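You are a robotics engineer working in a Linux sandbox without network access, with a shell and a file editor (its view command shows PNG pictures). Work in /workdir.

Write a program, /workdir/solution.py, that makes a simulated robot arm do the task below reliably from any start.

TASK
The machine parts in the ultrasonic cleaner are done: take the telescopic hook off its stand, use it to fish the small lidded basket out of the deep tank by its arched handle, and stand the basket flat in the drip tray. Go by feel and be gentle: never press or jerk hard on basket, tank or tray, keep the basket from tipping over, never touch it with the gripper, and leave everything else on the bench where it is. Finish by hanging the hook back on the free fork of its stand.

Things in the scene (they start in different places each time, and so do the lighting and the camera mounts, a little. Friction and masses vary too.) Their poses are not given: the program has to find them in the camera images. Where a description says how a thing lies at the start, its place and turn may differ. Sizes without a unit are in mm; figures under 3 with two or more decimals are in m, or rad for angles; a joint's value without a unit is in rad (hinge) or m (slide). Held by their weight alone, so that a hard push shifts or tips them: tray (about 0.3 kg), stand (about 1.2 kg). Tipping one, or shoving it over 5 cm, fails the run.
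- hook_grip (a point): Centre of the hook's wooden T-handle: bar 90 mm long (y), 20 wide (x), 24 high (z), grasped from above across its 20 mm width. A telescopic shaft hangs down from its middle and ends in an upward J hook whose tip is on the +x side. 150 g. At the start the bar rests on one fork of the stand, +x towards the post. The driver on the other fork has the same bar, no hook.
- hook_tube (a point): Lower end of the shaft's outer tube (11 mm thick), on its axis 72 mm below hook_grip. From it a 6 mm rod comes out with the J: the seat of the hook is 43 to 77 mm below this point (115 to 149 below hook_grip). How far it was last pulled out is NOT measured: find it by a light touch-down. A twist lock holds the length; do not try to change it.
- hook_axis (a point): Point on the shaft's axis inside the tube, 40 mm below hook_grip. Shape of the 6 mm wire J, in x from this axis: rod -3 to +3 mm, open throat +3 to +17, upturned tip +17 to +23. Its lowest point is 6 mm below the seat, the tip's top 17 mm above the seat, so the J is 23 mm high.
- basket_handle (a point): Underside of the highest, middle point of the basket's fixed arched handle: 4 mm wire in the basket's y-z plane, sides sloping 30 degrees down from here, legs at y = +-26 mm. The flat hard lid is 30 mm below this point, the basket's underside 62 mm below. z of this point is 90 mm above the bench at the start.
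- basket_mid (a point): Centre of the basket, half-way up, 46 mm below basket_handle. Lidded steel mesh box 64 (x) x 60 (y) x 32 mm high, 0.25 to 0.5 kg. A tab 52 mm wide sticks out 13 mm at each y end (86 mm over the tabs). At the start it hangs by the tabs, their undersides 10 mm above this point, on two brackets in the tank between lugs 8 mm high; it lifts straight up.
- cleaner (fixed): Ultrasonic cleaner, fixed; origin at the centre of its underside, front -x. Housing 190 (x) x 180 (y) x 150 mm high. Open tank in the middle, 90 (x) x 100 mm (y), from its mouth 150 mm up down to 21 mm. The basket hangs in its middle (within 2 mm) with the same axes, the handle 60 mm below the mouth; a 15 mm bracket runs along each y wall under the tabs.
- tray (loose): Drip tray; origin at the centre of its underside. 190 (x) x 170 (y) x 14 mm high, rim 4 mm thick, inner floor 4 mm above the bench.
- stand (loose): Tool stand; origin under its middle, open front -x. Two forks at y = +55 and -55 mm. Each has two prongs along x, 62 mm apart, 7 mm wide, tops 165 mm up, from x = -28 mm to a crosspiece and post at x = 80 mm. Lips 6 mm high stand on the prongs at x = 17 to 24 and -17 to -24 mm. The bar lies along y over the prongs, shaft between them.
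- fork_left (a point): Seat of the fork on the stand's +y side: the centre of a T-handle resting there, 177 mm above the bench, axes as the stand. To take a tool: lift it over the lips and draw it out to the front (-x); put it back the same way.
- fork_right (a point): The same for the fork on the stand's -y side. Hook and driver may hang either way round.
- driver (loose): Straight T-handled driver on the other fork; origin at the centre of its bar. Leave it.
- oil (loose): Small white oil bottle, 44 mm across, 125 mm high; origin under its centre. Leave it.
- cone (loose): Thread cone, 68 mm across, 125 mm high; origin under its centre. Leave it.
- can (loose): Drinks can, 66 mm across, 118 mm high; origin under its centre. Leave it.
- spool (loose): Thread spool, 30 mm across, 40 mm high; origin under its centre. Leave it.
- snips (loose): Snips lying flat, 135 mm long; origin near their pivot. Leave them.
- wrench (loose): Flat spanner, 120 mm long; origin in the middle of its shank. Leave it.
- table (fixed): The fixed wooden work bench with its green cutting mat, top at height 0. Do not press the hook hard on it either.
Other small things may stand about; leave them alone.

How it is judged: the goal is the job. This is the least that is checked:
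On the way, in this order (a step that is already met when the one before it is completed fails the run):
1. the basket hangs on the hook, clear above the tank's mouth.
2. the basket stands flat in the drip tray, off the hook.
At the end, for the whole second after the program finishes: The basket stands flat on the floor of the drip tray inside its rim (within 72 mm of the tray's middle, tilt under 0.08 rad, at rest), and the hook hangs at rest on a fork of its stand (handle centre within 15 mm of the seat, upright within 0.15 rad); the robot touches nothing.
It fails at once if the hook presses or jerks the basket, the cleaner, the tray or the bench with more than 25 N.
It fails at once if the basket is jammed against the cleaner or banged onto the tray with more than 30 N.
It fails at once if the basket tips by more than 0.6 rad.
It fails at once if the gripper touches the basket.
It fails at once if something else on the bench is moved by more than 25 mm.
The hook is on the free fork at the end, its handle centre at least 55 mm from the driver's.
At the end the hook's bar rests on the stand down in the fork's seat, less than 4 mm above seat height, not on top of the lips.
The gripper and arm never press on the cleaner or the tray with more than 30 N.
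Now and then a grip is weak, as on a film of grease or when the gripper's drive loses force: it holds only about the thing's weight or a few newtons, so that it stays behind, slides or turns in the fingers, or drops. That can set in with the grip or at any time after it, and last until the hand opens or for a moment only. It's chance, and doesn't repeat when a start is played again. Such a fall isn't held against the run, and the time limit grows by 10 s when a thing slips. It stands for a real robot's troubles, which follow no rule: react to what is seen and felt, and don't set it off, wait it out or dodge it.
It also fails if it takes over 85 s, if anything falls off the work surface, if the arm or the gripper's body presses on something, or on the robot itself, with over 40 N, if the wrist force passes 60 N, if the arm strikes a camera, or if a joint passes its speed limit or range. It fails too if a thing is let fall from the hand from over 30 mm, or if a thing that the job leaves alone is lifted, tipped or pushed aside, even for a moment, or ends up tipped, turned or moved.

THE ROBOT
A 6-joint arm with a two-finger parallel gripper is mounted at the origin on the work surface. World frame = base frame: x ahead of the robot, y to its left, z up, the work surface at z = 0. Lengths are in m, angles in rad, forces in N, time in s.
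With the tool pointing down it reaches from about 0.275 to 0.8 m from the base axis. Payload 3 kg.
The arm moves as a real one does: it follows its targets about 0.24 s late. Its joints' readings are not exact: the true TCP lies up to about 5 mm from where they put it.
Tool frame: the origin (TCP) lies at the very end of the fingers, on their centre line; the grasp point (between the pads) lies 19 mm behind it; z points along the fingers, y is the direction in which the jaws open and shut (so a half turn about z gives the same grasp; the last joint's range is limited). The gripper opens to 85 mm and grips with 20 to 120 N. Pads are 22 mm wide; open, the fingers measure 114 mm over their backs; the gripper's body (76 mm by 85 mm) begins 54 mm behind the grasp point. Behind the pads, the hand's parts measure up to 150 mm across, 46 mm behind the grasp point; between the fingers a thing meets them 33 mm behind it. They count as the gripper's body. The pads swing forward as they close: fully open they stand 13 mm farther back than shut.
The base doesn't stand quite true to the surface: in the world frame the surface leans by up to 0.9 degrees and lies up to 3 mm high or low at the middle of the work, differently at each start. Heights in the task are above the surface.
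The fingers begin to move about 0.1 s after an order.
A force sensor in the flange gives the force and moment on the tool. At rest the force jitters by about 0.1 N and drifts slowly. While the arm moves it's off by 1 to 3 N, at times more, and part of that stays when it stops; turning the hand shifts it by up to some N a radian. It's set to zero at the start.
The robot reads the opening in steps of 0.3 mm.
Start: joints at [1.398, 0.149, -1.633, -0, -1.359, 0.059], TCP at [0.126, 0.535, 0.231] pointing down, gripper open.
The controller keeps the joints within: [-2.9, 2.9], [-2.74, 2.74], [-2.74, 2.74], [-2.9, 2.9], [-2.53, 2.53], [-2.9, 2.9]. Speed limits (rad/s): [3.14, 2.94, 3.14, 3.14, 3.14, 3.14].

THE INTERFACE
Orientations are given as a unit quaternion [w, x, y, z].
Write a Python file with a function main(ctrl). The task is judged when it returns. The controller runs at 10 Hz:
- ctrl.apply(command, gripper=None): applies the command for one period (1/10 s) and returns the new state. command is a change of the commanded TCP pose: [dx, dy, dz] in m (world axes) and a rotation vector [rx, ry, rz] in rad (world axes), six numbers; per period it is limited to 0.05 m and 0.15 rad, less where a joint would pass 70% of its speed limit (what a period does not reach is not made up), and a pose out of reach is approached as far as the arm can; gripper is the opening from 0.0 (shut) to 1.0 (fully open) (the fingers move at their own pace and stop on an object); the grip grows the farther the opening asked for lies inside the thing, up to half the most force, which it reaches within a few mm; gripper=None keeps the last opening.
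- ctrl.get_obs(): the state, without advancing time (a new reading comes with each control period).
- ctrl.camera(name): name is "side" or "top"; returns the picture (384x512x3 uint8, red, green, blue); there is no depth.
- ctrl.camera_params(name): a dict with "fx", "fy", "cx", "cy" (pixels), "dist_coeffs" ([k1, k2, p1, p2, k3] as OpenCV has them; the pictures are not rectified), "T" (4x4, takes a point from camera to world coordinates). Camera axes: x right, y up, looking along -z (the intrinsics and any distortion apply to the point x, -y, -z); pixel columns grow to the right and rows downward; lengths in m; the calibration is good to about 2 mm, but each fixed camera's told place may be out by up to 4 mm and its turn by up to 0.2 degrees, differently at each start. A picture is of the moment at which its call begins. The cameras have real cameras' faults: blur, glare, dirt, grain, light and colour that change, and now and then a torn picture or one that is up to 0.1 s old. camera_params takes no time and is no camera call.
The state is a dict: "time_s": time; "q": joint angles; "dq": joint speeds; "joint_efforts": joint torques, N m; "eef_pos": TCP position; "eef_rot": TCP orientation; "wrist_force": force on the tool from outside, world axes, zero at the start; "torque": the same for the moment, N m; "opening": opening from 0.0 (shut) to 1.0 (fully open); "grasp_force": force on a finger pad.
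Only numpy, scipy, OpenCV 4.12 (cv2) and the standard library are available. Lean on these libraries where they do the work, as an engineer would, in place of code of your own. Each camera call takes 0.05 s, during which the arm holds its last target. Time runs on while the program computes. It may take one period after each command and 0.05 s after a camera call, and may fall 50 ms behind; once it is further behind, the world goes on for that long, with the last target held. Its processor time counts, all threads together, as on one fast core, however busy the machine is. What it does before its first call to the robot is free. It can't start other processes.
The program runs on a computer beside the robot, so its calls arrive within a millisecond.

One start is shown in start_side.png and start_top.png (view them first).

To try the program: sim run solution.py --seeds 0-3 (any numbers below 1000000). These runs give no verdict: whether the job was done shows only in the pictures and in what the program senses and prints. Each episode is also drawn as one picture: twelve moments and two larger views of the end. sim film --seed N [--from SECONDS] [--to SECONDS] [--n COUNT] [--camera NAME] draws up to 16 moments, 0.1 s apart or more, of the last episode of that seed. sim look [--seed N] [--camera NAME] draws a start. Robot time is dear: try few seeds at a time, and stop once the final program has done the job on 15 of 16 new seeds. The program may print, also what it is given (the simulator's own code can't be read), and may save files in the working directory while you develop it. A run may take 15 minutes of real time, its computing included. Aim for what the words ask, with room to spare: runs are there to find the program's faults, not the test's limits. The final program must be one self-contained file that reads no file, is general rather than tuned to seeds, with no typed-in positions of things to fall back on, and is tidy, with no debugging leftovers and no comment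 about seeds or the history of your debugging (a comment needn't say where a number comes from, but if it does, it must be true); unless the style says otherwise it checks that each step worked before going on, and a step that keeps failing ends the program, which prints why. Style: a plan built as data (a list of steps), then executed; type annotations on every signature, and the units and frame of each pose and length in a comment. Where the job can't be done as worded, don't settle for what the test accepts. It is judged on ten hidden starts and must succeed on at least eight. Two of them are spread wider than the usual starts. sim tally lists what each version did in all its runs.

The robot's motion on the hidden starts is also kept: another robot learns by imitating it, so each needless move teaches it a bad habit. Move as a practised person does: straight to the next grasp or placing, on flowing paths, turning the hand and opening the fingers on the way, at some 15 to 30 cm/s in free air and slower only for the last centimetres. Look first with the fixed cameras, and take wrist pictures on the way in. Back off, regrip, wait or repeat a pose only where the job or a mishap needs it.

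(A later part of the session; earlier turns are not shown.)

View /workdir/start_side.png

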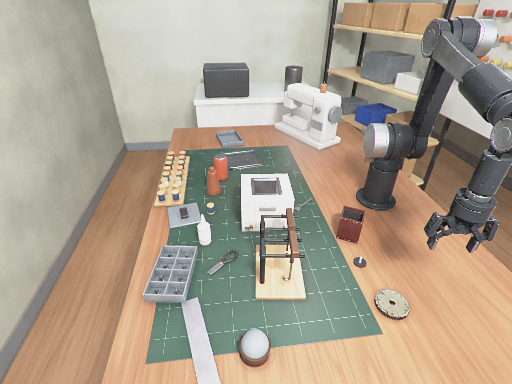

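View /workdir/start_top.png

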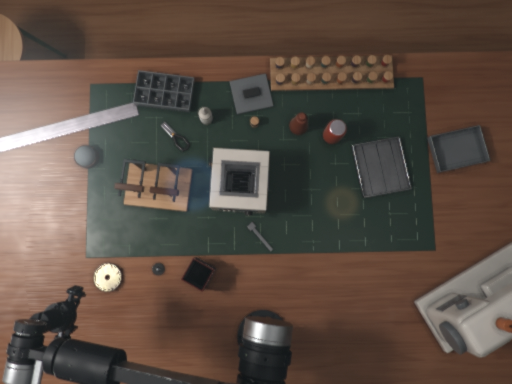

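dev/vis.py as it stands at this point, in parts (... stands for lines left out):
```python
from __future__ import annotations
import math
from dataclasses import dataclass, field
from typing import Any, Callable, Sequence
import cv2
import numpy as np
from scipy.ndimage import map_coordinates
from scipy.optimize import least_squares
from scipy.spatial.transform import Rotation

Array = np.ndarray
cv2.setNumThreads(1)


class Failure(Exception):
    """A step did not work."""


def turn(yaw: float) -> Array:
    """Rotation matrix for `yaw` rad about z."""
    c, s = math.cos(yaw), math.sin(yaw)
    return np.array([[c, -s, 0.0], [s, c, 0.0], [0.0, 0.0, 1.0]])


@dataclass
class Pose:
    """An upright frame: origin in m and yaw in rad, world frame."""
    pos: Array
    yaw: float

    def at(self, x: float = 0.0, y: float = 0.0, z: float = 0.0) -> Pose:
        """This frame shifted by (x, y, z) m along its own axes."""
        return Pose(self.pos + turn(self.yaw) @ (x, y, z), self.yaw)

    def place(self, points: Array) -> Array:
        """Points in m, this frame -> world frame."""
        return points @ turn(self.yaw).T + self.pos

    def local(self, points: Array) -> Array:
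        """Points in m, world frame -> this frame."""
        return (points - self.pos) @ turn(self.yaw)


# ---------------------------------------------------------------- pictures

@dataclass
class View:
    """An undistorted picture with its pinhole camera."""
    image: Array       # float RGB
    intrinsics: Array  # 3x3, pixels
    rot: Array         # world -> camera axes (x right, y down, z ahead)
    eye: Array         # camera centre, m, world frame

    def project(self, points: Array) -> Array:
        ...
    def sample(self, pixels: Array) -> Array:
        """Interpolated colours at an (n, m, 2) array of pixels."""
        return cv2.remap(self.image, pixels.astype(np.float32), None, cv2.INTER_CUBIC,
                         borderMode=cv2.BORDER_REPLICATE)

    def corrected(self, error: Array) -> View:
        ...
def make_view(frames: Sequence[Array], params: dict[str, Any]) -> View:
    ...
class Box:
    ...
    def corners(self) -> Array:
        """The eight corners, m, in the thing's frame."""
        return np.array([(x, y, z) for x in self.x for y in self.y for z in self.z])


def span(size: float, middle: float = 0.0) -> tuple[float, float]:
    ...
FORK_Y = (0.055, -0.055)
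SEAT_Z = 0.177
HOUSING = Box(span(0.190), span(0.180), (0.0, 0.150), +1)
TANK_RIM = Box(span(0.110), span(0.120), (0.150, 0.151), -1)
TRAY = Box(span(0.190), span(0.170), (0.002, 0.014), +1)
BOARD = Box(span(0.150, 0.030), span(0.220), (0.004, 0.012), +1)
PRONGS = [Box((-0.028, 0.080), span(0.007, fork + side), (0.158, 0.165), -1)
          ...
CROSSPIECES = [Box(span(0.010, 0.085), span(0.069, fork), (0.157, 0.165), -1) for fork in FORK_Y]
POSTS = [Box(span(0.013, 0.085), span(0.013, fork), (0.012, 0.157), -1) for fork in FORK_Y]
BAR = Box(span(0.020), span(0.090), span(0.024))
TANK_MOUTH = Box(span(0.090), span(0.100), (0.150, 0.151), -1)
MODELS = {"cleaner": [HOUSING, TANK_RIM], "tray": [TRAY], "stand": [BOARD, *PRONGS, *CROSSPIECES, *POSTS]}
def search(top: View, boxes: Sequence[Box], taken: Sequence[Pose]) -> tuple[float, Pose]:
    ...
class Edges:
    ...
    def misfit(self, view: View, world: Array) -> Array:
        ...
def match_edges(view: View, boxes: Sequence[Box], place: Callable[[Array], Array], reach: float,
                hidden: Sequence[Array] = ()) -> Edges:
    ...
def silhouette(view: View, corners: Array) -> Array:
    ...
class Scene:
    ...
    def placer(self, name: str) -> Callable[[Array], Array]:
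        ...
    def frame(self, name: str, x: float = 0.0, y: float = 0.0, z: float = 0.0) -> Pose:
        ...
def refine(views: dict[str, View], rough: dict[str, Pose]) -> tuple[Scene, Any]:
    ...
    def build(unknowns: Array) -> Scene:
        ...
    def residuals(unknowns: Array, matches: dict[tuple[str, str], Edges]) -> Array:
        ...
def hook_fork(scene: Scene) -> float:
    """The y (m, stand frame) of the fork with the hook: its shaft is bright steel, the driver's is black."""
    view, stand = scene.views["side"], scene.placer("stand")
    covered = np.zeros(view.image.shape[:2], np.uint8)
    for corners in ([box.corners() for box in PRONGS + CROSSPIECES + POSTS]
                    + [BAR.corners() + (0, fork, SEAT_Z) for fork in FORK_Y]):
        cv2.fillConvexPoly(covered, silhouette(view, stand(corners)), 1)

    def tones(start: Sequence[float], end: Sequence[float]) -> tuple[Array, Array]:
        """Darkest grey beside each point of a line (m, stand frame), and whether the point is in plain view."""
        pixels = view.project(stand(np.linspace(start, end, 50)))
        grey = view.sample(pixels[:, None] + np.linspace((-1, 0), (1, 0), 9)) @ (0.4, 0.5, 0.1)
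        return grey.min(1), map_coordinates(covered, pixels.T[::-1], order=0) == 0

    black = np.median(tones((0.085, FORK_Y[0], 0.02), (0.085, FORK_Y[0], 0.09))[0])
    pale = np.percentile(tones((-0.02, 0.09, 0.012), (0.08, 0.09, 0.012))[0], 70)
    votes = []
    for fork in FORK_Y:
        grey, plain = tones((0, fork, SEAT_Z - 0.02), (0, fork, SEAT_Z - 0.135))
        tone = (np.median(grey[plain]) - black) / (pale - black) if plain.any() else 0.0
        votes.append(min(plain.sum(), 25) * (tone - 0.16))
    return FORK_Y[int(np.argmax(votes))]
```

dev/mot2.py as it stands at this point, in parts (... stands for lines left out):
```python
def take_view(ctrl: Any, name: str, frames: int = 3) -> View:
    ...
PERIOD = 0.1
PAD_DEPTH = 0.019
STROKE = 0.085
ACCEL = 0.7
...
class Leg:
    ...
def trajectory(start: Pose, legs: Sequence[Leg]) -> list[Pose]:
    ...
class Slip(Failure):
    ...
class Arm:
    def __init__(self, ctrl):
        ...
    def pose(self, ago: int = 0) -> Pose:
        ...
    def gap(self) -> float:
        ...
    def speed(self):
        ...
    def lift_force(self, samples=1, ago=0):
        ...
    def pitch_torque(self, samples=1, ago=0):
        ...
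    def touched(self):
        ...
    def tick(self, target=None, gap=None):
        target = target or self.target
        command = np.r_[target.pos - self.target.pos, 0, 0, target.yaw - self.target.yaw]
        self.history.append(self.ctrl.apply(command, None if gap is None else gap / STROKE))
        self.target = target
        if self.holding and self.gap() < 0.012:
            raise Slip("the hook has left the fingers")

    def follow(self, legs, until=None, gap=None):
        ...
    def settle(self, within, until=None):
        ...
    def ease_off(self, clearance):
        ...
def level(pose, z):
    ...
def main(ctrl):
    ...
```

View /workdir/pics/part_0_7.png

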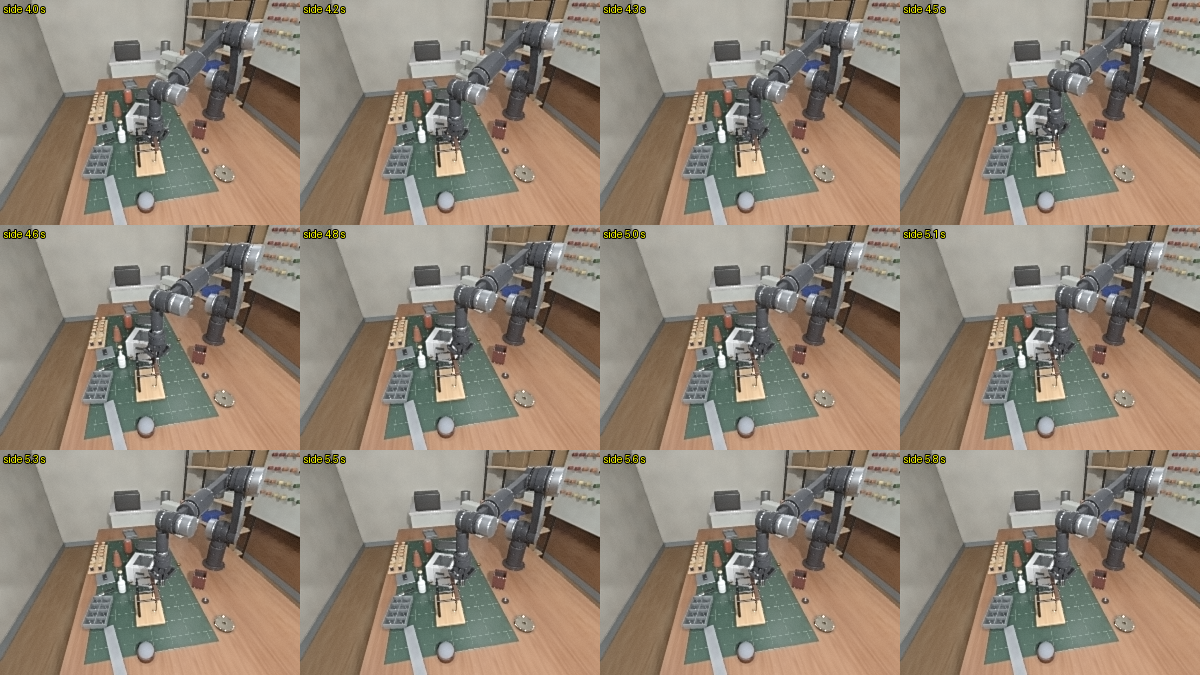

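```bash
cd /workdir; cat > solution.py <<'E'
"""Fish the basket out of the ultrasonic cleaner with the hook and stand it in the drip tray.

The fixed cameras locate stand, cleaner and tray; the hook's length, the basket's handle, the
tray's floor and the fork's seat are found by feel. The job is the list PLAN at the end.

Lengths are in m, angles in rad, forces in N, times in s. The world frame is the robot's base
frame. The hand's pose is that of the grasp point between the pads, with x the direction in
which the jaws close; with the hook in hand it is also the pose of the hook's bar.
"""
from __future__ import annotations

import math
from dataclasses import dataclass
from typing import Any, Callable, Optional, Sequence

import cv2
import numpy as np
from scipy.ndimage import map_coordinates
from scipy.optimize import least_squares
from scipy.spatial.transform import Rotation

Array = np.ndarray
Interval = tuple[float, float]
Placer = Callable[[Array], Array]  # takes points (m) from a thing's frame to the world frame
Signal = Callable[[], bool]

cv2.setNumThreads(1)


class Failure(Exception):
    """A step did not work."""


class Slip(Failure):
    """The grip on the hook has weakened."""


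class Lost(Failure):
    """The hook has left the fingers."""


# ------------------------------------------------------------------------------------ geometry

def turn(yaw: float) -> Array:
    """Rotation matrix for `yaw` rad about z."""
    c, s = math.cos(yaw), math.sin(yaw)
    return np.array([[c, -s, 0.0], [s, c, 0.0], [0.0, 0.0, 1.0]])


@dataclass(frozen=True)
class Pose:
    """An upright frame."""
    pos: Array  # origin, m, world frame
    yaw: float  # rad about world z

    @property
    def z(self) -> float:
        """Height, m, world frame."""
        return float(self.pos[2])

    def at(self, x: float = 0.0, y: float = 0.0, z: float = 0.0) -> Pose:
        """This frame shifted by (x, y, z) m along its own axes."""
        return Pose(self.pos + turn(self.yaw) @ (x, y, z), self.yaw)

    def level(self, z: float) -> Pose:
        """This frame at the height `z` m, world frame."""
        return self.at(z=z - self.z)

    def offset(self, other: Pose) -> Array:
        """Origin of `other` in this frame, m."""
        return (other.pos - self.pos) @ turn(self.yaw)

    def apart(self, other: Pose) -> float:
        """Horizontal distance to `other`, m."""
        return float(np.linalg.norm((other.pos - self.pos)[:2]))


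@dataclass(frozen=True)
class Box:
    """A block of a thing; x, y and z are its limits in m, in the thing's frame."""
    x: Interval
    y: Interval
    z: Interval
    shade: int = 0  # +1 if it looks brighter than its surroundings, -1 if darker, else 0

    def corners(self) -> Array:
        """The eight corners, m, in the thing's frame."""
        return np.array([(x, y, z) for x in self.x for y in self.y for z in self.z])


def span(size: float, middle: float = 0.0) -> Interval:
    """Limits of an interval of `size` m round `middle` m."""
    return middle - size / 2, middle + size / 2


# Stand: m, stand frame. The sizes of board, crosspieces and posts are measured from pictures.
FORK_Y = (0.055, -0.055)
SEAT_Z = 0.177
POST_X = 0.085
BOARD = Box(span(0.150, 0.030), span(0.220), (0.004, 0.012), +1)
PRONGS = [Box((-0.028, 0.080), span(0.007, y + side), (0.158, 0.165), -1)
          for y in FORK_Y for side in (0.031, -0.031)]
FORKS = [*PRONGS,
         *(Box(span(0.010, POST_X), span(0.069, y), (0.157, 0.165), -1) for y in FORK_Y),
         *(Box(span(0.013, POST_X), span(0.013, y), (0.012, 0.157), -1) for y in FORK_Y)]
BARS = [Box(span(0.020), span(0.090, y), span(0.024, SEAT_Z)) for y in FORK_Y]

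# Cleaner: m, cleaner frame. The size of the steel rim is measured from pictures.
MOUTH_Z = 0.150
LID_Z = 0.060
HOUSING = Box(span(0.190), span(0.180), (0.0, MOUTH_Z), +1)
TANK_RIM = Box(span(0.110), span(0.120), (MOUTH_Z, MOUTH_Z + 0.001), -1)
TANK_MOUTH = Box(span(0.090), span(0.100), (MOUTH_Z, MOUTH_Z + 0.001), -1)

# Tray: m, tray frame.
FLOOR_Z = 0.004
TRAY = Box(span(0.190), span(0.170), (0.002, 0.014), +1)

# Hook: m, hook frame.
HOOK_LENGTHS = (0.121, 0.155)  # least and most from the bar's centre down to the J's lowest point
THROAT_X = 0.010               # middle of the J's throat
BAR_END = Box(span(0.018), (0.012, 0.044), span(0.022))  # the part beside the pads that the side camera sees

# Basket: m, basket frame.
LID_HEIGHT = 0.032  # lid above the underside
HANG_GAP = 0.024    # J's lowest point above the lid while the handle lies in its seat
WIRE_X = -0.005     # hook's axis when its rod touches the handle


# -------------------------------------------------------------------------------------- vision

@dataclass(frozen=True)
class View:
    """An undistorted picture with its pinhole camera."""
    image: Array       # red, green, blue as floats
    intrinsics: Array  # 3x3, pixels
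    rot: Array         # world axes -> camera axes (x right, y down, z ahead)
    eye: Array         # camera centre, m, world frame

    def project(self, points: Array) -> Array:
        """Pixels (column, row) of points given in m, world frame."""
        rays = (points - self.eye) @ (self.intrinsics @ self.rot).T
        return rays[..., :2] / rays[..., 2:]

    def sample(self, pixels: Array) -> Array:
        """Interpolated colours at an (n, m, 2) array of pixels."""
        return cv2.remap(self.image, pixels.astype(np.float32), None, cv2.INTER_CUBIC,
                         borderMode=cv2.BORDER_REPLICATE)

    def cover(self, boxes: Sequence[Box], place: Placer) -> Array:
        """Mask of the pixels that the boxes fill."""
        mask = np.zeros(self.image.shape[:2], np.uint8)
        for box in boxes:
            corners = np.round(self.project(place(box.corners()))).astype(np.int32)
            cv2.fillConvexPoly(mask, cv2.convexHull(corners), 1)
        return mask

    def corrected(self, error: Array) -> View:
        """The view with its camera shifted by error[:3] m (world frame) and turned by error[3:] rad."""
        return View(self.image, self.intrinsics, cv2.Rodrigues(error[3:])[0] @ self.rot, self.eye + error[:3])


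def take_view(ctrl: Any, camera: str, frames: int) -> View:
    """The median of several frames, which removes grain and torn pictures."""
    params = ctrl.camera_params(camera)
    intrinsics = np.array([[params["fx"], 0, params["cx"]], [0, params["fy"], params["cy"]], [0, 0, 1.0]])
    image = np.median([ctrl.camera(camera) for _ in range(frames)], axis=0).astype(np.float32)
    image = cv2.undistort(image, intrinsics, np.asarray(params["dist_coeffs"], float))
    mount = np.asarray(params["T"], float)
    return View(image, intrinsics, (mount[:3, :3] * (1, -1, -1)).T, mount[:3, 3])


@dataclass(frozen=True)
class Scene:
    """What the cameras found."""
    views: dict[str, View]
    poses: dict[str, Pose]  # origin of each thing, world frame
    lean: Array             # the bench's slope along world x and y, rad

    def placer(self, thing: str) -> Placer:
        """Map from the thing's frame to the world frame, allowing for the bench's lean."""
        pose = self.poses[thing]
        tilt = np.array([[1, 0, -self.lean[0]], [0, 1, -self.lean[1]], [*self.lean, 1]])
        matrix = (tilt @ turn(pose.yaw)).T
        return lambda points: points @ matrix + pose.pos

    def frame(self, thing: str, y: float, z: float) -> Pose:
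        """World pose of the point (0, y, z) m of the thing's frame."""
        return Pose(self.placer(thing)(np.array([0.0, y, z])), self.poses[thing].yaw)


def search(top: View, thing: str, boxes: Sequence[Box], taken: Sequence[Pose]) -> Pose:
    """Rough world pose, anywhere within reach, at which the boxes' top outlines best match the picture."""
    cell, cells = 0.004, 360  # search grid: m per cell, cells per side
    middle = np.array([0.5, 0.0, 0.0])  # of the grid, m, world frame
    red = cv2.GaussianBlur(np.log(top.image[..., 0] + 20), (0, 0), 0.8)  # the mat is dark in red
    best_score, best = 0.0, None
    for yaw in np.radians(np.arange(-64, 65, 4)):
        grid = Pose(middle, yaw).at(-cells / 2 * cell, -cells / 2 * cell)
        slopes: dict[float, tuple[Array, Array]] = {}
        score = np.zeros((cells, cells), np.float32)
        outline = 0
        for box in boxes:
            height = round(box.z[1], 2)
            if height not in slopes:
                plane = np.column_stack([turn(yaw)[:, :2] * cell, grid.at(z=box.z[1]).pos - top.eye])
                flat = cv2.warpPerspective(red, top.intrinsics @ top.rot @ plane, (cells, cells),
                                           flags=cv2.INTER_LINEAR | cv2.WARP_INVERSE_MAP,
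                                           borderMode=cv2.BORDER_REPLICATE)
                dx, dy = cv2.Sobel(flat, -1, 1, 0), cv2.Sobel(flat, -1, 0, 1)
                norm = cv2.magnitude(dx, dy) + 0.4
                slopes[height] = (dx / norm, dy / norm)
            for axis, (across, along) in enumerate(((box.x, box.y), (box.y, box.x))):
                length = round((along[1] - along[0]) / cell) | 1
                if length < 9:
                    continue
                line = cv2.blur(slopes[height][axis], (length, 1) if axis else (1, length)) * length
                for sign, edge in zip((box.shade, -box.shade), across):
                    shift = (-round(edge / cell), -round(sum(along) / 2 / cell))
                    score += sign * np.roll(line, shift, (0, 1) if axis else (1, 0))
                    outline += length
        while True:
            _, peak, _, spot = cv2.minMaxLoc(score)
            if peak / outline <= best_score:
                break
            pose = grid.at(spot[0] * cell, spot[1] * cell)
            reachable = pose.pos[0] > 0.1 and 0.25 < np.linalg.norm(pose.pos) < 0.85
            if reachable and all(pose.apart(other) > 0.13 for other in taken):
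                best_score, best = peak / outline, pose
            cv2.circle(score, spot, 8, 0.0, -1)
    if best is None or best_score < 0.25:
        raise Failure(f"the {thing} is not to be seen")
    return best


@dataclass(frozen=True)
class Edges:
    """Outline points of one thing, matched to the edges in one picture."""
    points: Array   # m, in the thing's frame
    normals: Array  # outward unit normals in the picture
    shades: Array   # as Box.shade
    found: Array    # pixels at which the edges were seen
    weights: Array  # from 0 (nothing seen) to 1


def match_edges(view: View, boxes: Sequence[Box], place: Placer, reach: float, hidden: Array) -> Edges:
    """Look `reach` pixels to both sides of the boxes' silhouettes, except under the mask `hidden`."""
    samples = []
    for box in boxes:
        corners = box.corners()
        pixels = view.project(place(corners))
        hull = cv2.convexHull(pixels.astype(np.float32), returnPoints=False).ravel()
        for a, b in zip(hull, np.roll(hull, -1)):
            run = pixels[b] - pixels[a]
            length = float(np.linalg.norm(run))
            if length >= 4:
                samples += [(corners[a] + share * (corners[b] - corners[a]), run[::-1] * (1, -1) / length, box.shade)
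                            for share in np.linspace(1.5 / length, 1 - 1.5 / length, int(length / 2))]
    points, normals, shades = (np.array(column) for column in zip(*samples))
    pixels = view.project(place(points))
    steps = np.arange(-reach, reach + 0.01, 0.25)
    lines = pixels[:, None] + steps[:, None] * normals[:, None]
    along = normals[:, ::-1] * (1, -1)
    fall = sum(view.sample(lines + (k * along - 0.6 * normals)[:, None])
               - view.sample(lines + (k * along + 0.6 * normals)[:, None]) for k in (-1, 0, 1)) / 3
    strength = shades[:, None] * (fall @ (0.6, 0.3, 0.1))
    rows = np.arange(len(points))
    peak = (strength * np.exp(-0.5 * (steps / reach) ** 2)).argmax(1)
    for _ in range(3):  # climb from the nearest strong edge to its true maximum
        peak = np.clip(peak, 1, len(steps) - 2)
        peak += np.argmax([strength[rows, peak + k] for k in (-1, 0, 1)], axis=0) - 1
    contrast = np.maximum(strength[rows, peak], 0)
    plain = map_coordinates(cv2.dilate(hidden, np.ones((3, 3), np.uint8)), pixels.T[::-1], order=0) == 0
    weights = contrast / (contrast + 10) * (peak > 0) * (peak < len(steps) - 1) * plain
    return Edges(points, normals, shades, lines[rows, peak], weights)


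def refine(views: dict[str, View], rough: dict[str, Pose]) -> Scene:
    """Fit the things' poses, the bench's plane and the cameras' errors to the edges of both pictures."""
    scale = np.array([  # expected size of each unknown
        0.002, 0.007, 0.007,                  # the bench's height (m, world frame) and lean (rad)
        *([0.002] * 3 + [0.0015] * 3) * 2,    # each camera's shift (m, world frame) and turn (rad)
        *[0.02, 0.02, 0.2] * 3,               # each thing's shift (m, world frame) and turn (rad)
        0.5, 0.5])                            # how far bright areas bleed in each picture (pixels)
    outlines = {  # (camera, thing): its boxes, and the parts of the stand that may hide them
        ("top", "cleaner"): ([HOUSING, TANK_RIM], BARS + FORKS),
        ("top", "stand"): ([BOARD, *FORKS], BARS),
        ("top", "tray"): ([TRAY], []),
        ("side", "cleaner"): ([HOUSING, TANK_RIM], [BOARD, *BARS, *FORKS]),
        ("side", "stand"): ([BOARD, *FORKS], BARS)}

    def build(unknowns: Array) -> Scene:
        values = unknowns * scale
        height, lean = values[0], values[1:3]
        poses = {}
        for (thing, pose), change in zip(rough.items(), values[15:24].reshape(3, 3)):
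            spot = pose.pos[:2] + change[:2]
            poses[thing] = Pose(np.r_[spot, height + lean @ (spot - (0.5, 0.0))], pose.yaw + change[2])
        errors = dict(zip(views, values[3:15].reshape(2, 6)))
        return Scene({camera: view.corrected(errors[camera]) for camera, view in views.items()}, poses, lean)

    def residuals(unknowns: Array, matches: dict[tuple[str, str], Edges]) -> Array:
        scene, bleed = build(unknowns), dict(zip(views, (unknowns * scale)[24:]))
        parts = [unknowns]
        for (camera, thing), edges in matches.items():
            expected = scene.views[camera].project(scene.placer(thing)(edges.points))
            miss = ((edges.found - expected) * edges.normals).sum(1) - bleed[camera] * edges.shades
            parts.append(edges.weights * miss / np.sqrt(1 + np.abs(miss) / 0.5))
        return np.concatenate(parts)

    estimate = np.zeros(len(scale))
    for reach in ({"top": 3.0}, {"top": 2.0, "side": 4.0}, {"top": 2.0, "side": 2.5}, {"top": 1.5, "side": 1.5}):
        guess = build(estimate)
        matched = {(camera, thing): match_edges(guess.views[camera], boxes, guess.placer(thing), reach[camera],
                                                guess.views[camera].cover(in_front, guess.placer("stand")))
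                   for (camera, thing), (boxes, in_front) in outlines.items() if camera in reach}
        estimate = least_squares(residuals, estimate, args=(matched,), max_nfev=4).x
    return build(estimate)


def survey(ctrl: Any) -> Scene:
    """Locate cleaner, stand and tray."""
    views = {camera: take_view(ctrl, camera, 3) for camera in ("top", "side")}
    rough: dict[str, Pose] = {}
    for thing, boxes in (("cleaner", [HOUSING, TANK_RIM, TANK_MOUTH]), ("stand", [BOARD, *PRONGS]), ("tray", [TRAY])):
        rough[thing] = search(views["top"], thing, boxes, list(rough.values()))
    return refine(views, rough)


def hook_fork(scene: Scene) -> float:
    """The y (m, stand frame) of the fork with the hook: its shaft is bright steel, the driver's is black."""
    view, stand = scene.views["side"], scene.placer("stand")
    hidden = view.cover(FORKS + BARS, stand)

    def tones(start: Sequence[float], end: Sequence[float]) -> tuple[Array, Array]:
        """The darkest grey beside each point of a line (m, stand frame), and which points are in plain view."""
        pixels = view.project(stand(np.linspace(start, end, 50)))
        grey = view.sample(pixels[:, None] + np.linspace((-1, 0), (1, 0), 9)) @ (0.4, 0.5, 0.1)
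        return grey.min(1), map_coordinates(hidden, pixels.T[::-1], order=0) == 0

    post = np.median(tones((POST_X, FORK_Y[0], 0.02), (POST_X, FORK_Y[0], 0.09))[0])
    board = np.percentile(tones((-0.02, 0.09, BOARD.z[1]), (0.08, 0.09, BOARD.z[1]))[0], 70)
    votes = []
    for y in FORK_Y:
        shaft, plain = tones((0, y, SEAT_Z - 0.020), (0, y, SEAT_Z - 0.135))
        tone = (np.median(shaft[plain]) - post) / (board - post) if plain.any() else 0.0
        votes.append(min(plain.sum(), 25) * (tone - 0.16))
    return FORK_Y[int(np.argmax(votes))]


def bar_sag(ctrl: Any, scene: Scene, bar: Pose) -> Optional[float]:
    """How far (m) the side camera sees the hook's bar below the world pose `bar`; None if it is not there."""
    first = scene.views["side"]
    view = View(take_view(ctrl, "side", 1).image, first.intrinsics, first.rot, first.eye)
    wood = np.median(first.image[first.cover(BARS, scene.placer("stand")) > 0], axis=0)
    inside = np.stack(np.meshgrid(*(np.linspace(*limits, 6) for limits in (BAR_END.x, BAR_END.y, BAR_END.z))), -1)
    inside = bar.pos + inside.reshape(-1, 3) @ turn(bar.yaw).T
    sags = np.arange(-0.024, 0.0341, 0.002)
    match = np.zeros(len(sags))
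    for aside in (-0.006, -0.003, 0.0, 0.003, 0.006):  # m along world x
        colours = view.sample(view.project(inside + np.array([(aside, 0, -sag) for sag in sags])[:, None]))
        ratio = np.log(np.maximum(colours, 0) + 5) - np.log(wood + 5)
        brightness = ratio.mean(2, keepdims=True)
        likeness = np.exp(-((ratio - brightness) ** 2).sum(2) / 0.2 ** 2 - (brightness[..., 0] / 0.6) ** 2)
        match = np.maximum(match, likeness.mean(1))
    if match.max() < 0.25:
        return None
    return float(np.average(sags, weights=np.maximum(match - 0.8 * match.max(), 0)))


# ----------------------------------------------------------------------------------------- arm

PERIOD = 0.1        # s
PAD_DEPTH = 0.019   # m from the TCP back to the grasp point, tool frame
STROKE = 0.085      # m between the open pads
ACCELERATION = 0.7  # m/s^2
CRUISE = 0.28       # m/s in free air
CREEP = 0.008       # m/s towards a hard contact
FIRM_GRIP = 30.0    # N on a pad


@dataclass(frozen=True)
class Leg:
    """A straight move of the hand."""
    goal: Pose          # world frame
    speed: float        # m/s
    blend: float = 0.0  # m before and after the goal over which the corner to the next leg is rounded


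def trajectory(start: Pose, legs: Sequence[Leg]) -> list[Pose]:
    """World poses, one per period, of a flowing move from rest to rest."""
    metric = np.array([1, 1, 1, 0.15])  # a turn of 1 rad counts as 0.15 m of path
    corners = [np.r_[pose.pos, pose.yaw] for pose in (start, *(leg.goal for leg in legs), legs[-1].goal)]
    share = np.linspace(0, 1, 31)[1:, None]
    points, limits = [corners[0]], [0.0]
    for leg, after, (back, corner, ahead) in zip(legs, [*legs[1:], legs[-1]], zip(corners, corners[1:], corners[2:])):
        entry, leave = (corner + arm * min(0.5, leg.blend / (np.linalg.norm(arm * metric) + 1e-9))
                        for arm in (back - corner, ahead - corner))
        points += [*(points[-1] + share * (entry - points[-1])),
                   *((1 - share) ** 2 * entry + 2 * share * (1 - share) * corner + share ** 2 * leave)]
        limits += [leg.speed] * len(share) + [max(leg.speed, after.speed)] * len(share)
    distinct = np.r_[True, np.linalg.norm(np.diff(points, axis=0) * metric, axis=1) > 1e-8]
    path, limit = np.array(points)[distinct], np.array(limits)[distinct]
    if len(path) < 3:
        return [legs[-1].goal]
    moves = np.diff(path, axis=0) * metric
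    lengths = np.linalg.norm(moves, axis=1)
    bends = np.linalg.norm(np.diff(moves / lengths[:, None], axis=0), axis=1) * 2 / (lengths[1:] + lengths[:-1])
    speeds = np.r_[0, np.min([limit[1:-1], limit[2:], np.sqrt(ACCELERATION / (bends + 1e-6))], axis=0), 0]
    for i, length in enumerate(lengths):
        speeds[i + 1] = min(speeds[i + 1], math.sqrt(speeds[i] ** 2 + 2 * ACCELERATION * length))
    for i, length in reversed(list(enumerate(lengths))):
        speeds[i] = min(speeds[i], math.sqrt(speeds[i + 1] ** 2 + 2 * ACCELERATION * length))
    times = np.r_[0, np.cumsum(2 * lengths / (speeds[1:] + speeds[:-1]))]
    ticks = np.linspace(0, times[-1], math.ceil(times[-1] / PERIOD) + 1)[1:]
    return [Pose(row[:3], row[3]) for row in np.column_stack([np.interp(ticks, times, axis) for axis in path.T])]


class Arm:
    """The robot with its hand pointing down. While it holds the hook it watches the grip."""

    def __init__(self, ctrl: Any) -> None:
        self.ctrl = ctrl
        self.states = [ctrl.get_obs()]
        self.target = self.pose()  # commanded pose of the hand, world frame
        self.holding = False
        self.faltered = False      # the grip has been weak since the fingers last closed

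    def pose(self, ago: int = 0) -> Pose:
        """Measured world pose of the hand `ago` periods ago."""
        state = self.states[-1 - ago]
        axes = Rotation.from_quat(np.roll(state["eef_rot"], -1)).as_matrix()
        return Pose(state["eef_pos"] - PAD_DEPTH * axes[:, 2], math.atan2(axes[1, 1], axes[0, 1]))

    def gap(self) -> float:
        """Distance between the pads, m."""
        return float(self.states[-1]["opening"]) * STROKE

    def firm(self) -> bool:
        """Whether the pads press with a working force."""
        return self.states[-1]["grasp_force"] > FIRM_GRIP

    def support(self, samples: int = 1, ago: int = 0) -> float:
        """Upward force on the hand (N), averaged over `samples` periods that ended `ago` periods ago."""
        return float(np.mean([state["wrist_force"][2] for state in self.states[::-1][ago:ago + samples]]))

    def drag(self, samples: int = 1) -> float:
        """Moment about the hand's y axis (N m); it rises when something pushes the J towards -x."""
        return float(np.mean([state["torque"] for state in self.states[-samples:]], axis=0) @ turn(self.target.yaw)[:, 1])

    def touched(self) -> bool:
        """Whether something has just come up against the hook from below. The sensor is noisier at speed."""
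        speed = np.linalg.norm(self.pose().pos - self.pose(1).pos) / PERIOD
        return len(self.states) > 8 and self.support() - self.support(5, ago=2) > 2.0 + 25 * speed

    def tick(self, target: Optional[Pose] = None, gap: Optional[float] = None) -> None:
        """Run one period towards the world pose `target`, with the pads told to be `gap` m apart."""
        target = target or self.target
        command = np.r_[target.pos - self.target.pos, 0.0, 0.0, target.yaw - self.target.yaw]
        self.states.append(self.ctrl.apply(command, None if gap is None else gap / STROKE))
        self.target = target
        if self.holding and self.gap() < 0.012:
            self.holding = False
            raise Lost("the hook has left the fingers")
        if self.holding and not self.faltered and not self.firm():
            self.faltered = True
            raise Slip("the grip has gone weak")

    def follow(self, legs: Sequence[Leg], until: Optional[Signal] = None, gap: Optional[float] = None) -> bool:
        """Move along the legs; return True as soon as `until` fires, False at their end."""
        for pose in trajectory(self.target, legs):
            self.tick(pose, gap)
            if until and until():
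                return True
        return False

    def arrive(self, within: float, until: Optional[Signal] = None) -> bool:
        """Let the lagging arm come `within` m of its target; return True if `until` fires first."""
        for _ in range(8):
            if np.linalg.norm(self.pose().pos - self.target.pos) < within:
                break
            self.tick()
            if until and until():
                return True
        return False

    def ease_off(self, clearance: float) -> None:
        """End a touch-down `clearance` m above it. The joints stick, so the target must first lead well upwards."""
        contact = Pose(self.pose().pos, self.target.yaw)
        pressed = self.support()
        for lead in (0.010, 0.011, 0.011, 0.012, 0.014):  # m
            self.tick(contact.at(z=lead))
            if self.pose().z > contact.z + 0.0001 and self.support() < pressed - 1.5 or self.pose().z > contact.z + 0.001:
                break
        self.tick(contact.at(z=clearance))
        self.tick()

    def release(self, gap: float) -> None:
        """Open the pads to `gap` m."""
        self.holding = False
        self.tick(gap=gap)
        self.tick()

    def grip(self) -> bool:
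        """Close the pads and return whether they hold the bar firmly."""
        for waited in range(8):
            self.tick(gap=0.0)
            if waited and self.gap() < 0.024 and self.firm():
                break
        self.holding = self.firm() and 0.016 < self.gap() < 0.024
        self.faltered = not self.holding
        return self.holding


# ----------------------------------------------------------------------------------------- job

OPEN_GAP = 0.055   # m between the pads round the bar
TRAVEL_Z = 0.190   # m above the fork's seat at which the empty hook clears everything
SLIDE_MAX = 0.030  # m that the bar can slide down the pads without falling out
# Where the hook's axis goes down between the tank's wall and the handle, on the first and on
# later tries: (x, y) in m, cleaner frame.
ENTRIES = ((-0.029, 0.0), (-0.025, 0.007), (-0.025, -0.007), (-0.035, 0.0))


@dataclass
class Job:
    """What is known while the plan runs."""
    arm: Arm
    scene: Scene
    seat: Pose              # the hook's bar on its fork, world frame
    lid: Pose               # middle of the basket's lid in the tank, world frame
    floor: Pose             # middle of the tray's floor, world frame
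    entry: int = 0          # index into ENTRIES
    length: float = 0.0     # m from the hand down to the J's lowest point, as felt on the lid
    weight: float = 0.0     # the basket's, N
    wire_x: float = WIRE_X  # m, cleaner frame: the hand when the rod met the handle
    rest: Optional[Pose] = None  # the hand when the J rests on the lid below the handle, world frame
    shifted: bool = False   # the hook may have slid since it was taken off the fork

    def slack(self) -> float:
        """How much lower than expected (m) the hook may hang in the fingers."""
        return SLIDE_MAX if self.shifted or self.arm.faltered else 0.0


def fork_way(job: Job) -> list[Pose]:
    """World poses from the seat up over the lips, out to the front and up to travel height."""
    return [job.seat.at(z=0.060), job.seat.at(-0.035, 0, 0.110), job.seat.at(-0.035, 0, TRAVEL_Z)]


def grasp_hook(job: Job) -> None:
    """Come down on the hook's bar and close the fingers across it."""
    arm, seat = job.arm, job.seat
    legs = [Leg(seat, 0.12)]
    if arm.target.apart(seat) > 0.01:
        legs.insert(0, Leg(seat.at(z=0.08), CRUISE, 0.04))
    arm.follow(legs, gap=OPEN_GAP)
    arm.arrive(0.005)
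    job.shifted = False
    if not arm.grip():
        raise Failure(f"no firm grip on the bar, with the pads {arm.gap() * 1000:.0f} mm apart")


def touch_lid(job: Job) -> None:
    """Take the hook into the tank beside the handle and find its length by touching the lid."""
    arm = job.arm
    entry = job.lid.at(*ENTRIES[job.entry])
    slow = entry.at(z=HOOK_LENGTHS[1] + 0.006 + job.slack())
    above = entry.level(job.seat.z + TRAVEL_Z)
    legs = []
    if arm.target.apart(job.seat) < 0.01:
        legs += [Leg(pose, speed, blend)
                 for pose, speed, blend in zip(fork_way(job), (0.12, 0.20, 0.25), (0.02, 0.03, 0.05))]
    if arm.target.apart(entry) > 0.015:
        legs += [Leg(above, CRUISE, 0.05), Leg(entry.at(z=0.250), 0.15), Leg(slow, 0.09)]
    else:
        legs += [Leg(entry.level(arm.target.z), 0.03), Leg(entry.level(min(arm.target.z, slow.z)), 0.09)]
    legs.append(Leg(entry.at(z=HOOK_LENGTHS[0] - 0.008), CREEP))
    felt = arm.follow(legs, lambda: arm.pose().apart(entry) < 0.01 and arm.touched())
    if not felt and not arm.faltered:
        raise Failure("the lid was not felt")
    job.length = arm.pose().z - job.lid.z
    if arm.faltered:
        regrip(job)
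    arm.ease_off(0.001)
    if job.length > HOOK_LENGTHS[1] + 0.010 + job.slack():
        raise Failure("the hook met something above the lid")


def catch_handle(job: Job) -> None:
    """Slide the J just above the lid under the handle until the rod meets the wire."""
    arm = job.arm
    start = job.lid.at(0, ENTRIES[job.entry][1], job.length)
    x = start.offset(arm.target)[0]
    free = arm.drag(2)
    # The slow start lets the joints reverse before the tip reaches the handle.
    met = arm.follow([Leg(start.at(x + 0.006, 0, 0.0005), 0.012),
                      Leg(start.at(max(x + 0.007, WIRE_X - 0.004), 0, 0.0015), 0.03),
                      Leg(start.at(max(x + 0.008, WIRE_X + 0.018), 0, 0.0015), 0.015)],
                     lambda: arm.drag() - free > 0.15)
    job.wire_x = float(start.offset(arm.pose())[0])
    if not met:
        raise Failure("the handle was not felt")
    if job.wire_x < WIRE_X - 0.011:
        raise Failure("the J's tip did not pass under the handle")
    job.rest = start.at(job.wire_x - WIRE_X - THROAT_X - 0.001)


def lift_basket(job: Job) -> None:
    """Centre the throat under the handle, lift the basket off its brackets and weigh it."""
    arm, rest = job.arm, job.rest
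    empty = arm.support(5)
    arm.tick(rest.level(arm.target.z))
    sag = bar_sag(arm.ctrl, job.scene, arm.pose())
    if arm.follow([Leg(rest.at(z=0.016), 0.05), Leg(rest.at(z=HANG_GAP + 0.018), 0.03)],
                  lambda: empty - arm.support() > 10.0):
        raise Failure("the basket sticks")
    job.weight = empty - arm.support(3)
    if job.weight < 1.5:
        raise Failure("the basket's weight is not on the hook")

    def sunk() -> bool:
        now = bar_sag(arm.ctrl, job.scene, arm.pose())
        print("SAG", sag, now)
        return sag is not None and now is not None and now - sag > 0.008

    if sunk() and sunk():
        raise Slip("the bar is sliding down the pads")


def stand_basket(job: Job) -> None:
    """Lift the basket clear of the tank, carry it over and lower it until the tray takes its weight."""
    arm = job.arm
    hanging = job.length + HANG_GAP + LID_HEIGHT  # m from the hand down to the basket's underside
    bearing = math.atan2(job.floor.pos[1], job.floor.pos[0])
    yaw = min(job.lid.yaw, bearing + 0.9)  # keeps the last joint within its range
    down = Pose(job.floor.pos, yaw).at(-THROAT_X, 0, hanging)
    high = job.lid.z - LID_Z + MOUTH_Z + hanging + 0.045 + job.slack() / 2
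    legs = [Leg(down.level(min(arm.target.z, down.z + 0.010 + job.slack())), 0.15)]
    if arm.target.apart(down) > 0.03:
        legs = [Leg(down.level(high), 0.22, 0.06), Leg(down.at(z=0.010 + job.slack()), 0.15)]
    if arm.target.apart(job.rest) < 0.002:
        legs.insert(0, Leg(job.rest.level(high), 0.12, 0.025))
    loaded = arm.support(3)
    if arm.follow(legs, lambda: abs(arm.support() - loaded) > 12.0):
        raise Failure("the basket met something on the way")
    arm.arrive(0.012)
    loaded = arm.support(8)
    if not arm.follow([Leg(down.at(z=-0.020), 0.02)], lambda: arm.support() - loaded > max(0.65 * job.weight, 1.5)):
        raise Failure("the tray did not take the basket's weight")
    job.rest = down.level((arm.pose().z + arm.pose(1).z) / 2 - HANG_GAP)


def unhook(job: Job) -> None:
    """Lower the J to just above the lid and draw it out from under the handle."""
    arm, rest = job.arm, job.rest
    if arm.faltered:
        raise Slip("the grip has been weak")
    if arm.target.z > rest.z + 0.004:
        lowering = [Leg(rest.at(z=0.003), 0.03)]
        if arm.follow(lowering, arm.touched) or arm.arrive(0.0015, arm.touched):
            rest = job.rest = rest.level(arm.pose().z)
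            arm.ease_off(0.003)
    free = arm.drag(2)
    # The hand sags while the joints reverse; the slow, rising start makes up for that.
    if arm.follow([Leg(rest.at(-0.004, 0, 0.005), 0.012), Leg(rest.at(-0.010, 0, 0.003), 0.025),
                   Leg(rest.at(-0.030, 0, 0.003), 0.04)], lambda: free - arm.drag() > 0.25):
        raise Failure("the J caught on the basket")


def hang_hook(job: Job) -> None:
    """Carry the hook back, lower it into the fork by feel and let go."""
    arm = job.arm
    # The error felt at the handle is partly common to the whole bench.
    seat = job.seat.at(float(np.clip((job.wire_x - WIRE_X - 0.001) / 2, -0.003, 0.003)))
    over, front, top = fork_way(job)
    legs = [Leg(seat.level(over.z), 0.20, 0.02)]
    if arm.target.apart(top) > 0.04:
        legs = [Leg(top, CRUISE, 0.05), Leg(front, 0.25, 0.03), *legs]
    if arm.target.apart(job.floor) < 0.1:
        legs.insert(0, Leg(arm.target.level(top.z), 0.20, 0.05))
    empty = arm.support(5)

    def laden() -> bool:
        return arm.pose().apart(job.floor) < 0.1 and empty - arm.support(5) > 0.5 * job.weight + 0.8

    if arm.follow([*legs, Leg(seat.at(z=0.030), 0.10), Leg(seat.at(z=0.005 + job.slack() * 0.8), 0.05)], laden):
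        raise Failure("the basket is still on the hook")
    for aside in (0.0, -0.006, 0.006):  # m along the prongs
        spot = seat.at(aside)
        arm.follow([Leg(spot.level(arm.target.z), 0.03), Leg(spot.at(z=-0.004 - 0.7 * job.slack()), CREEP)], arm.touched)
        if job.slack() or arm.pose().z < seat.z + 0.004:
            break
        arm.ease_off(0.003)
    else:
        job.shifted = True
        raise Failure("the bar stops above the fork's seat")
    arm.target = arm.target
    arm.holding = False
    arm.tick(Pose(arm.pose().pos, seat.yaw).at(z=0.002), OPEN_GAP)
    arm.tick()


def withdraw(job: Job) -> None:
    """Take the open hand up and see that the hook has stayed on the fork."""
    arm = job.arm
    arm.follow([Leg(arm.target.level(job.seat.z + 0.075), 0.15)], gap=OPEN_GAP)
    sag = bar_sag(arm.ctrl, job.scene, job.seat)
    print("END", sag)
    if sag is None or abs(sag) > 0.012:
        raise Failure("the hook is not to be seen on its fork")


# ------------------------------------------------------------------------------------- mishaps

def regrip(job: Job) -> None:
    """With the J standing on the lid, let go for a moment and grip the bar afresh."""
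    arm = job.arm
    job.shifted = True
    for gap in (0.026, 0.036):  # m; close enough for the pads to keep the hook upright
        arm.holding = False
        arm.tick(Pose(arm.pose().pos, arm.target.yaw), gap)
        if arm.grip():
            return
    raise Lost("the fingers do not get a firm grip again")


def stand_on_lid(job: Job, spot: Pose) -> float:
    """Lower the hand to the world pose `spot` or until the J is stopped, renewing a weak grip there.

    Returns the height (m, world frame) of the hand with the J on the lid.
    """
    arm = job.arm
    free = arm.support(3)

    def stopped() -> bool:
        return arm.touched() and arm.support() > 2.0 + min(free, 0.0) and (arm.firm() or arm.support() > 8.0)

    arm.follow([Leg(spot.level(arm.target.z), 0.03), Leg(spot.at(z=-0.004), 1.5 * CREEP)], stopped)
    height = arm.pose().z
    if arm.faltered:
        regrip(job)
    arm.ease_off(0.001)
    return height


def give_up(job: Job, failure: Failure) -> str:
    raise failure
E
echo
```

```bash
cd /workdir; python3 - <<'E'
s=open('solution.py').read()
s=s[:s.index('def unhook(job')]
s=s.replace('''class Failure(Exception):
    """A step did not work."""
''','''class Abort(Exception):
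    """The job cannot go on."""


class Failure(Exception):
    """A step did not work, but may be mended."""
''').replace('''raise Failure(f"the {thing} is not to be seen")''','''raise Abort(f"the {thing} is not to be seen")''')
s=s.replace('''        self.tick(gap=gap)
        self.tick()

    def grip''','''        self.tick(Pose(self.pose().pos, self.target.yaw).at(z=0.002), gap)
        for _ in range(5):
            if self.gap() > 0.030:
                break
            self.tick()

    def grip''').replace('"""Open the pads to `gap` m."""','"""Stop where the hand is and open the pads to `gap` m."""')
s=s.replace("if arm.target.apart(entry) > 0.015:","if arm.target.apart(entry) > 0.03:")
s=s.replace("if arm.target.apart(down) > 0.03:","if arm.target.apart(down) > 0.04:")
s=s.replace('''    job.length = arm.pose().z - job.lid.z
    if arm.faltered:''','''    job.length = arm.pose().z - job.lid.z
    job.empty = arm.support(5, ago=2)
    if arm.faltered:''')
s=s.replace("    weight: float = 0.0 ","    empty: float = 0.0      # N, the upward force read with only the hook in hand\n    weight: float = 0.0 ")
s=s.replace('raise Failure("the basket met','raise Abort("the basket met').replace('raise Failure("the tray did not','raise Abort("the tray did not')
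s=s.replace('''        raise Failure("the basket's weight is not on the hook")''','''        raise Slip("the hook does not take the basket's weight")''')
s+='''def unhook(job: Job) -> None:
    """Lower the J to just above the lid and draw it out from under the handle."""
    arm = job.arm
    if arm.faltered:
        raise Slip("the grip has been weak")
    if arm.target.z > job.rest.z + 0.004:
        if arm.follow([Leg(job.rest.at(z=0.003), 0.03)], arm.touched) or arm.arrive(0.0015, arm.touched):
            job.rest = job.rest.level(arm.pose().z)
            arm.ease_off(0.003)
    rest = job.rest
    # The hand sags while the joints reverse; the slow, rising start makes up for that.
    legs = [Leg(rest.at(-0.004, 0, 0.005), 0.012), Leg(rest.at(-0.010, 0, 0.003), 0.025), Leg(rest.at(-0.030, 0, 0.003), 0.04)]
    free = arm.drag(2)
    if arm.follow([leg for leg in legs if arm.target.offset(leg.goal)[0] < 0], lambda: free - arm.drag() > 0.25):
        raise Failure("the J caught on the basket")


def hang_hook(job: Job) -> None:
    """Carry the hook back, lower it into the fork by feel and let go."""
    arm = job.arm
    # The error felt at the handle is partly common to the whole bench.
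    seat = job.seat.at(float(np.clip((job.wire_x - WIRE_X) / 2, -0.003, 0.003)))
    over, front, top = fork_way(job)
    legs = [Leg(top, CRUISE, 0.05), Leg(front, 0.25, 0.03), Leg(seat.level(over.z), 0.20, 0.02),
            Leg(seat.at(z=0.030), 0.10), Leg(seat.at(z=0.005 + 0.8 * job.slack()), 0.05)]
    if arm.target.apart(job.floor) < 0.1:
        legs.insert(0, Leg(arm.target.level(top.z), 0.20, 0.05))
    elif arm.target.apart(top) < 0.05:
        legs = [leg for leg in legs if leg.goal.z < arm.target.z]
    empty = arm.support(5)

    def laden() -> bool:
        return arm.pose().apart(job.floor) < 0.1 and empty - arm.support(8) > max(0.8 * job.weight, 2.5)

    if legs and arm.follow(legs, laden):
        raise Failure("the basket is still on the hook")
    for aside in (0.0, -0.006, 0.006):  # m along the prongs
        spot = seat.at(aside)
        arm.follow([Leg(spot.level(arm.target.z), 0.03), Leg(spot.at(z=-0.004 - 0.5 * job.slack()), CREEP)], arm.touched)
        if job.slack() or arm.pose().z < seat.z + 0.004:
            arm.release(OPEN_GAP)
            return
        arm.ease_off(0.003)
    raise Slip("the bar stops too high all along the fork")


def withdraw(job: Job) -> None:
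    """Take the open hand up and see that the hook has stayed on the fork."""
    arm = job.arm
    arm.follow([Leg(arm.target.level(job.seat.z + 0.075), 0.15)])
    sag = bar_sag(arm.ctrl, job.scene, job.seat)
    print("END", sag)
    if sag is None or abs(sag) > 0.012:
        raise Failure("the hook is not to be seen on its fork")


# ------------------------------------------------------------------------------------- mishaps
# Each mend_ function answers a step's failure and returns the step with which to go on.

def regrip(job: Job) -> None:
    """With the J standing on the lid, let go for a moment and grip the bar afresh."""
    arm = job.arm
    job.shifted = True
    for gap in (0.026, 0.036):  # m; close enough for the pads to keep the hook upright
        arm.holding = False
        arm.tick(Pose(arm.pose().pos, arm.target.yaw), gap)
        if arm.grip():
            return
    raise Abort("the fingers do not get a firm grip again")


def stand_on_lid(job: Job, spot: Pose, failure: Failure) -> float:
    """Lower the J onto the lid with the hand near the world pose `spot`, and renew a weak grip there.

    A weak grip lets the bar slide back up the pads. Returns the hand's height, m, world frame.
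    """
    arm = job.arm
    if isinstance(failure, Lost):
        raise Abort("the hook has fallen")
    arm.faltered |= isinstance(failure, Slip)
    arm.follow([Leg(spot.level(arm.target.z), 0.03), Leg(spot.level(min(arm.target.z, spot.z + SLIDE_MAX + 0.005)), 0.10),
                Leg(spot.at(z=-0.004), 0.010)], lambda: arm.support() - job.empty > (7.0 if arm.faltered else 3.0))
    height = arm.pose().z
    if arm.faltered:
        regrip(job)
    arm.ease_off(0.001)
    return height


def next_entry(job: Job) -> Action:
    """Back away from the handle to go down at another place."""
    arm = job.arm
    back = job.lid.at(*ENTRIES[job.entry]).level(arm.target.z + 0.004)
    arm.follow([Leg(back, 0.03, 0.002), Leg(back.at(z=0.005), 0.03)])
    job.entry += 1
    if job.entry == len(ENTRIES):
        raise Abort("the J does not get under the handle")
    return touch_lid


def mend_grasp(job: Job, failure: Failure) -> Action:
    job.arm.release(OPEN_GAP)
    return grasp_hook


def mend_touch(job: Job, failure: Failure) -> Action:
    arm = job.arm
    if isinstance(failure, Lost):
        if arm.pose().apart(job.seat) > 0.015:
            raise Abort("the hook has fallen")
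        return mend_grasp(job, failure)
    if not isinstance(failure, Slip):
        return next_entry(job)
    if arm.target.apart(job.seat) > 0.06:
        return touch_lid  # the lid is the nearest support
    if arm.pose().z < job.seat.z + 0.020:
        arm.follow([Leg(job.seat.level(arm.pose().z), 0.2), Leg(job.seat, 0.02)], lambda: arm.firm() and arm.touched())
        arm.release(OPEN_GAP)
    else:
        hang_hook(job)
    return grasp_hook


def mend_catch(job: Job, failure: Failure) -> Action:
    if not isinstance(failure, (Slip, Lost)):
        return next_entry(job)
    spot = Pose(job.arm.pose().pos, job.lid.yaw).level(job.lid.z + job.length)
    job.length = stand_on_lid(job, spot, failure) - job.lid.z
    return catch_handle


def mend_lift(job: Job, failure: Failure) -> Action:
    job.length = stand_on_lid(job, job.rest, failure) - job.lid.z
    return catch_handle


def mend_carry(job: Job, failure: Failure) -> Action:
    if isinstance(failure, Lost):
        raise Abort("the hook has fallen with the basket")
    return stand_basket  # the tray is the nearest support


def mend_unhook(job: Job, failure: Failure) -> Action:
    x = float(np.clip(job.rest.offset(job.arm.pose())[0], -0.024, 0.0))  # m; keeps the J over the lid
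    job.rest = job.rest.level(stand_on_lid(job, job.rest.at(x), failure))
    return unhook


def mend_hang(job: Job, failure: Failure) -> Action:
    arm = job.arm
    if isinstance(failure, Lost):
        if arm.pose().apart(job.seat) > 0.015:
            raise Abort("the hook has fallen")
        arm.release(OPEN_GAP)
        return withdraw
    if not isinstance(failure, Slip):
        return stand_basket
    if arm.target.apart(job.floor) < 0.06:
        return mend_unhook(job, failure)
    job.shifted = True
    return hang_hook


def mend_withdraw(job: Job, failure: Failure) -> Action:
    return withdraw  # look again


# ---------------------------------------------------------------------------------------- plan

@dataclass(frozen=True)
class Step:
    name: str
    action: Action
    mend: Callable[[Job, Failure], Action]


PLAN = [
    Step("grasp the hook", grasp_hook, mend_grasp),
    Step("touch the lid", touch_lid, mend_touch),
    Step("catch the handle", catch_handle, mend_catch),
    Step("lift the basket", lift_basket, mend_lift),
    Step("stand the basket in the tray", stand_basket, mend_carry),
    Step("unhook", unhook, mend_unhook),
    Step("hang the hook back", hang_hook, mend_hang),
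    Step("withdraw", withdraw, mend_withdraw),
]
MAX_FAILURES = 4  # per step


def execute(plan: Sequence[Step], job: Job) -> None:
    """Run the steps in order; after a failure, mend it and go on from the step that the mending names."""
    actions = [step.action for step in plan]
    failures = [0] * len(plan)
    index, failure = 0, None
    while index < len(plan):
        step = plan[index]
        try:
            if failure is None:
                step.action(job)
                index += 1
            else:
                index, failure = actions.index(step.mend(job, failure)), None
        except Failure as error:
            print(f"{step.name}: {error}")
            failure = error
            failures[index] += 1
            if failures[index] == MAX_FAILURES:
                raise Abort(f"'{step.name}' keeps failing") from error


def main(ctrl: Any) -> None:
    try:
        scene = survey(ctrl)
        execute(PLAN, Job(Arm(ctrl), scene, seat=scene.frame("stand", hook_fork(scene), SEAT_Z),
                          lid=scene.frame("cleaner", 0.0, LID_Z), floor=scene.frame("tray", 0.0, FLOOR_Z)))
    except Abort as reason:
        print(f"Stopped: {reason}.")
    else:
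        print("Done: the basket stands in the tray and the hook hangs on its fork.")
'''
s=s.replace('''def fork_way(''','''Action = Callable[[Job], None]


def fork_way(''')
open('solution.py','w').write(s)
E
cat > dev/tv5.py <<'E'
import pickle,glob,sys,time
sys.path.insert(0,'.')
import re
src=open('solution.py').read().replace("    if best is None or best_score","    OUT.append(best_score)\n    if best is None or best_score").replace("np.radians(np.arange(-64, 65, 4))","YAWS")
import types;m=types.ModuleType('m');sys.modules['m']=m;exec(src,m.__dict__)
import numpy as np
class C:
    def __init__(s,d): s.d=d;s.k=0
    def camera_params(s,n): return s.d[n+'_p']
    def camera(s,n): s.k+=1;return s.d[n][s.k%len(s.d[n])]
A=np.radians(np.arange(-64,65,4))
for f in sorted(glob.glob('caps/*')):
    c=C(pickle.load(open(f,'rb')));m.OUT=[];m.YAWS=A
    s=m.survey(c);top=m.take_view(c,'top',3)
    m.YAWS=s.poses['cleaner'].yaw+np.radians(np.array([86,88,90,92,94]))
    m.search(top,'c',[m.HOUSING,m.TANK_RIM,m.TANK_MOUTH],[])
    m.YAWS=A;P=list(s.poses.values())
    for b in ([m.BOARD,*m.PRONGS],[m.TRAY],[m.HOUSING,m.TANK_RIM,m.TANK_MOUTH]):
        try: m.search(top,'c',b,P)
        except m.Abort: pass
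    f=m.hook_fork(s)
    print(np.round(m.OUT,2),f,m.bar_sag(c,s,s.frame('stand',f,.177)),m.bar_sag(c,s,s.frame('stand',f,.192)))
E
OMP_NUM_THREADS=1 python3 dev/tv5.py
```

```text
[0.76 0.57 0.82 0.59 0.21 0.38 0.3 ] 0.055 -0.013985661676628675 -0.006719097283319275
[0.77 0.56 0.82 0.62 0.2  0.38 0.28] 0.055 -0.006367120199488656 0.008268388091608018
[0.78 0.66 0.8  0.62 0.24 0.34 0.24] -0.055 -0.008275981607041292 0.006732499671683171
[0.78 0.58 0.78 0.64 0.24 0.4  0.27] -0.055 -0.006403203277022659 0.011850182013869968
[0.81 0.63 0.81 0.68 0.23 0.38 0.29] -0.055 -0.007705012513944082 0.007447010767841167
[0.77 0.61 0.82 0.6  0.2  0.38 0.3 ] 0.055 -0.0071101622591691555 0.007857686790280243
[0.77 0.64 0.84 0.63 0.23 0.41 0.31] 0.055 0.004400173230707763 0.0004502231521512211
[0.8  0.64 0.75 0.66 0.25 0.42 0.35] -0.055 -0.005182298170827614 0.008653304323882869
[0.75 0.59 0.79 0.63 0.21 0.38 0.31] 0.055 -0.008441611921626246 -0.0013925935205955072
[0.56 0.52 0.77 0.48 0.19 0.4  0.25] -0.055 0.005032608217235814 0.008035881676773632
[0.75 0.53 0.79 0.59 0.2  0.39 0.28] 0.055 -0.0015012674632951721 0.012474289321785568
[0.57 0.6  0.83 0.49 0.25 0.36 0.27] 0.055 -0.004496541856336083 0.008788218551568921
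[0.52 0.45 0.7  0.44 0.16 0.34 0.22] -0.055 0.003375288021104907 0.00744307514192166
[0.78 0.6  0.83 0.68 0.2  0.37 0.26] -0.055 -0.007442099166273238 0.007574024206103084
[0.76 0.64 0.76 0.63 0.21 0.35 0.27] -0.055 0.0026553877347056175 0.0028036395535846197
[0.61 0.59 0.84 0.5  0.21 0.37 0.31] 0.055 -0.007869502405543648 0.006170015113251312
```

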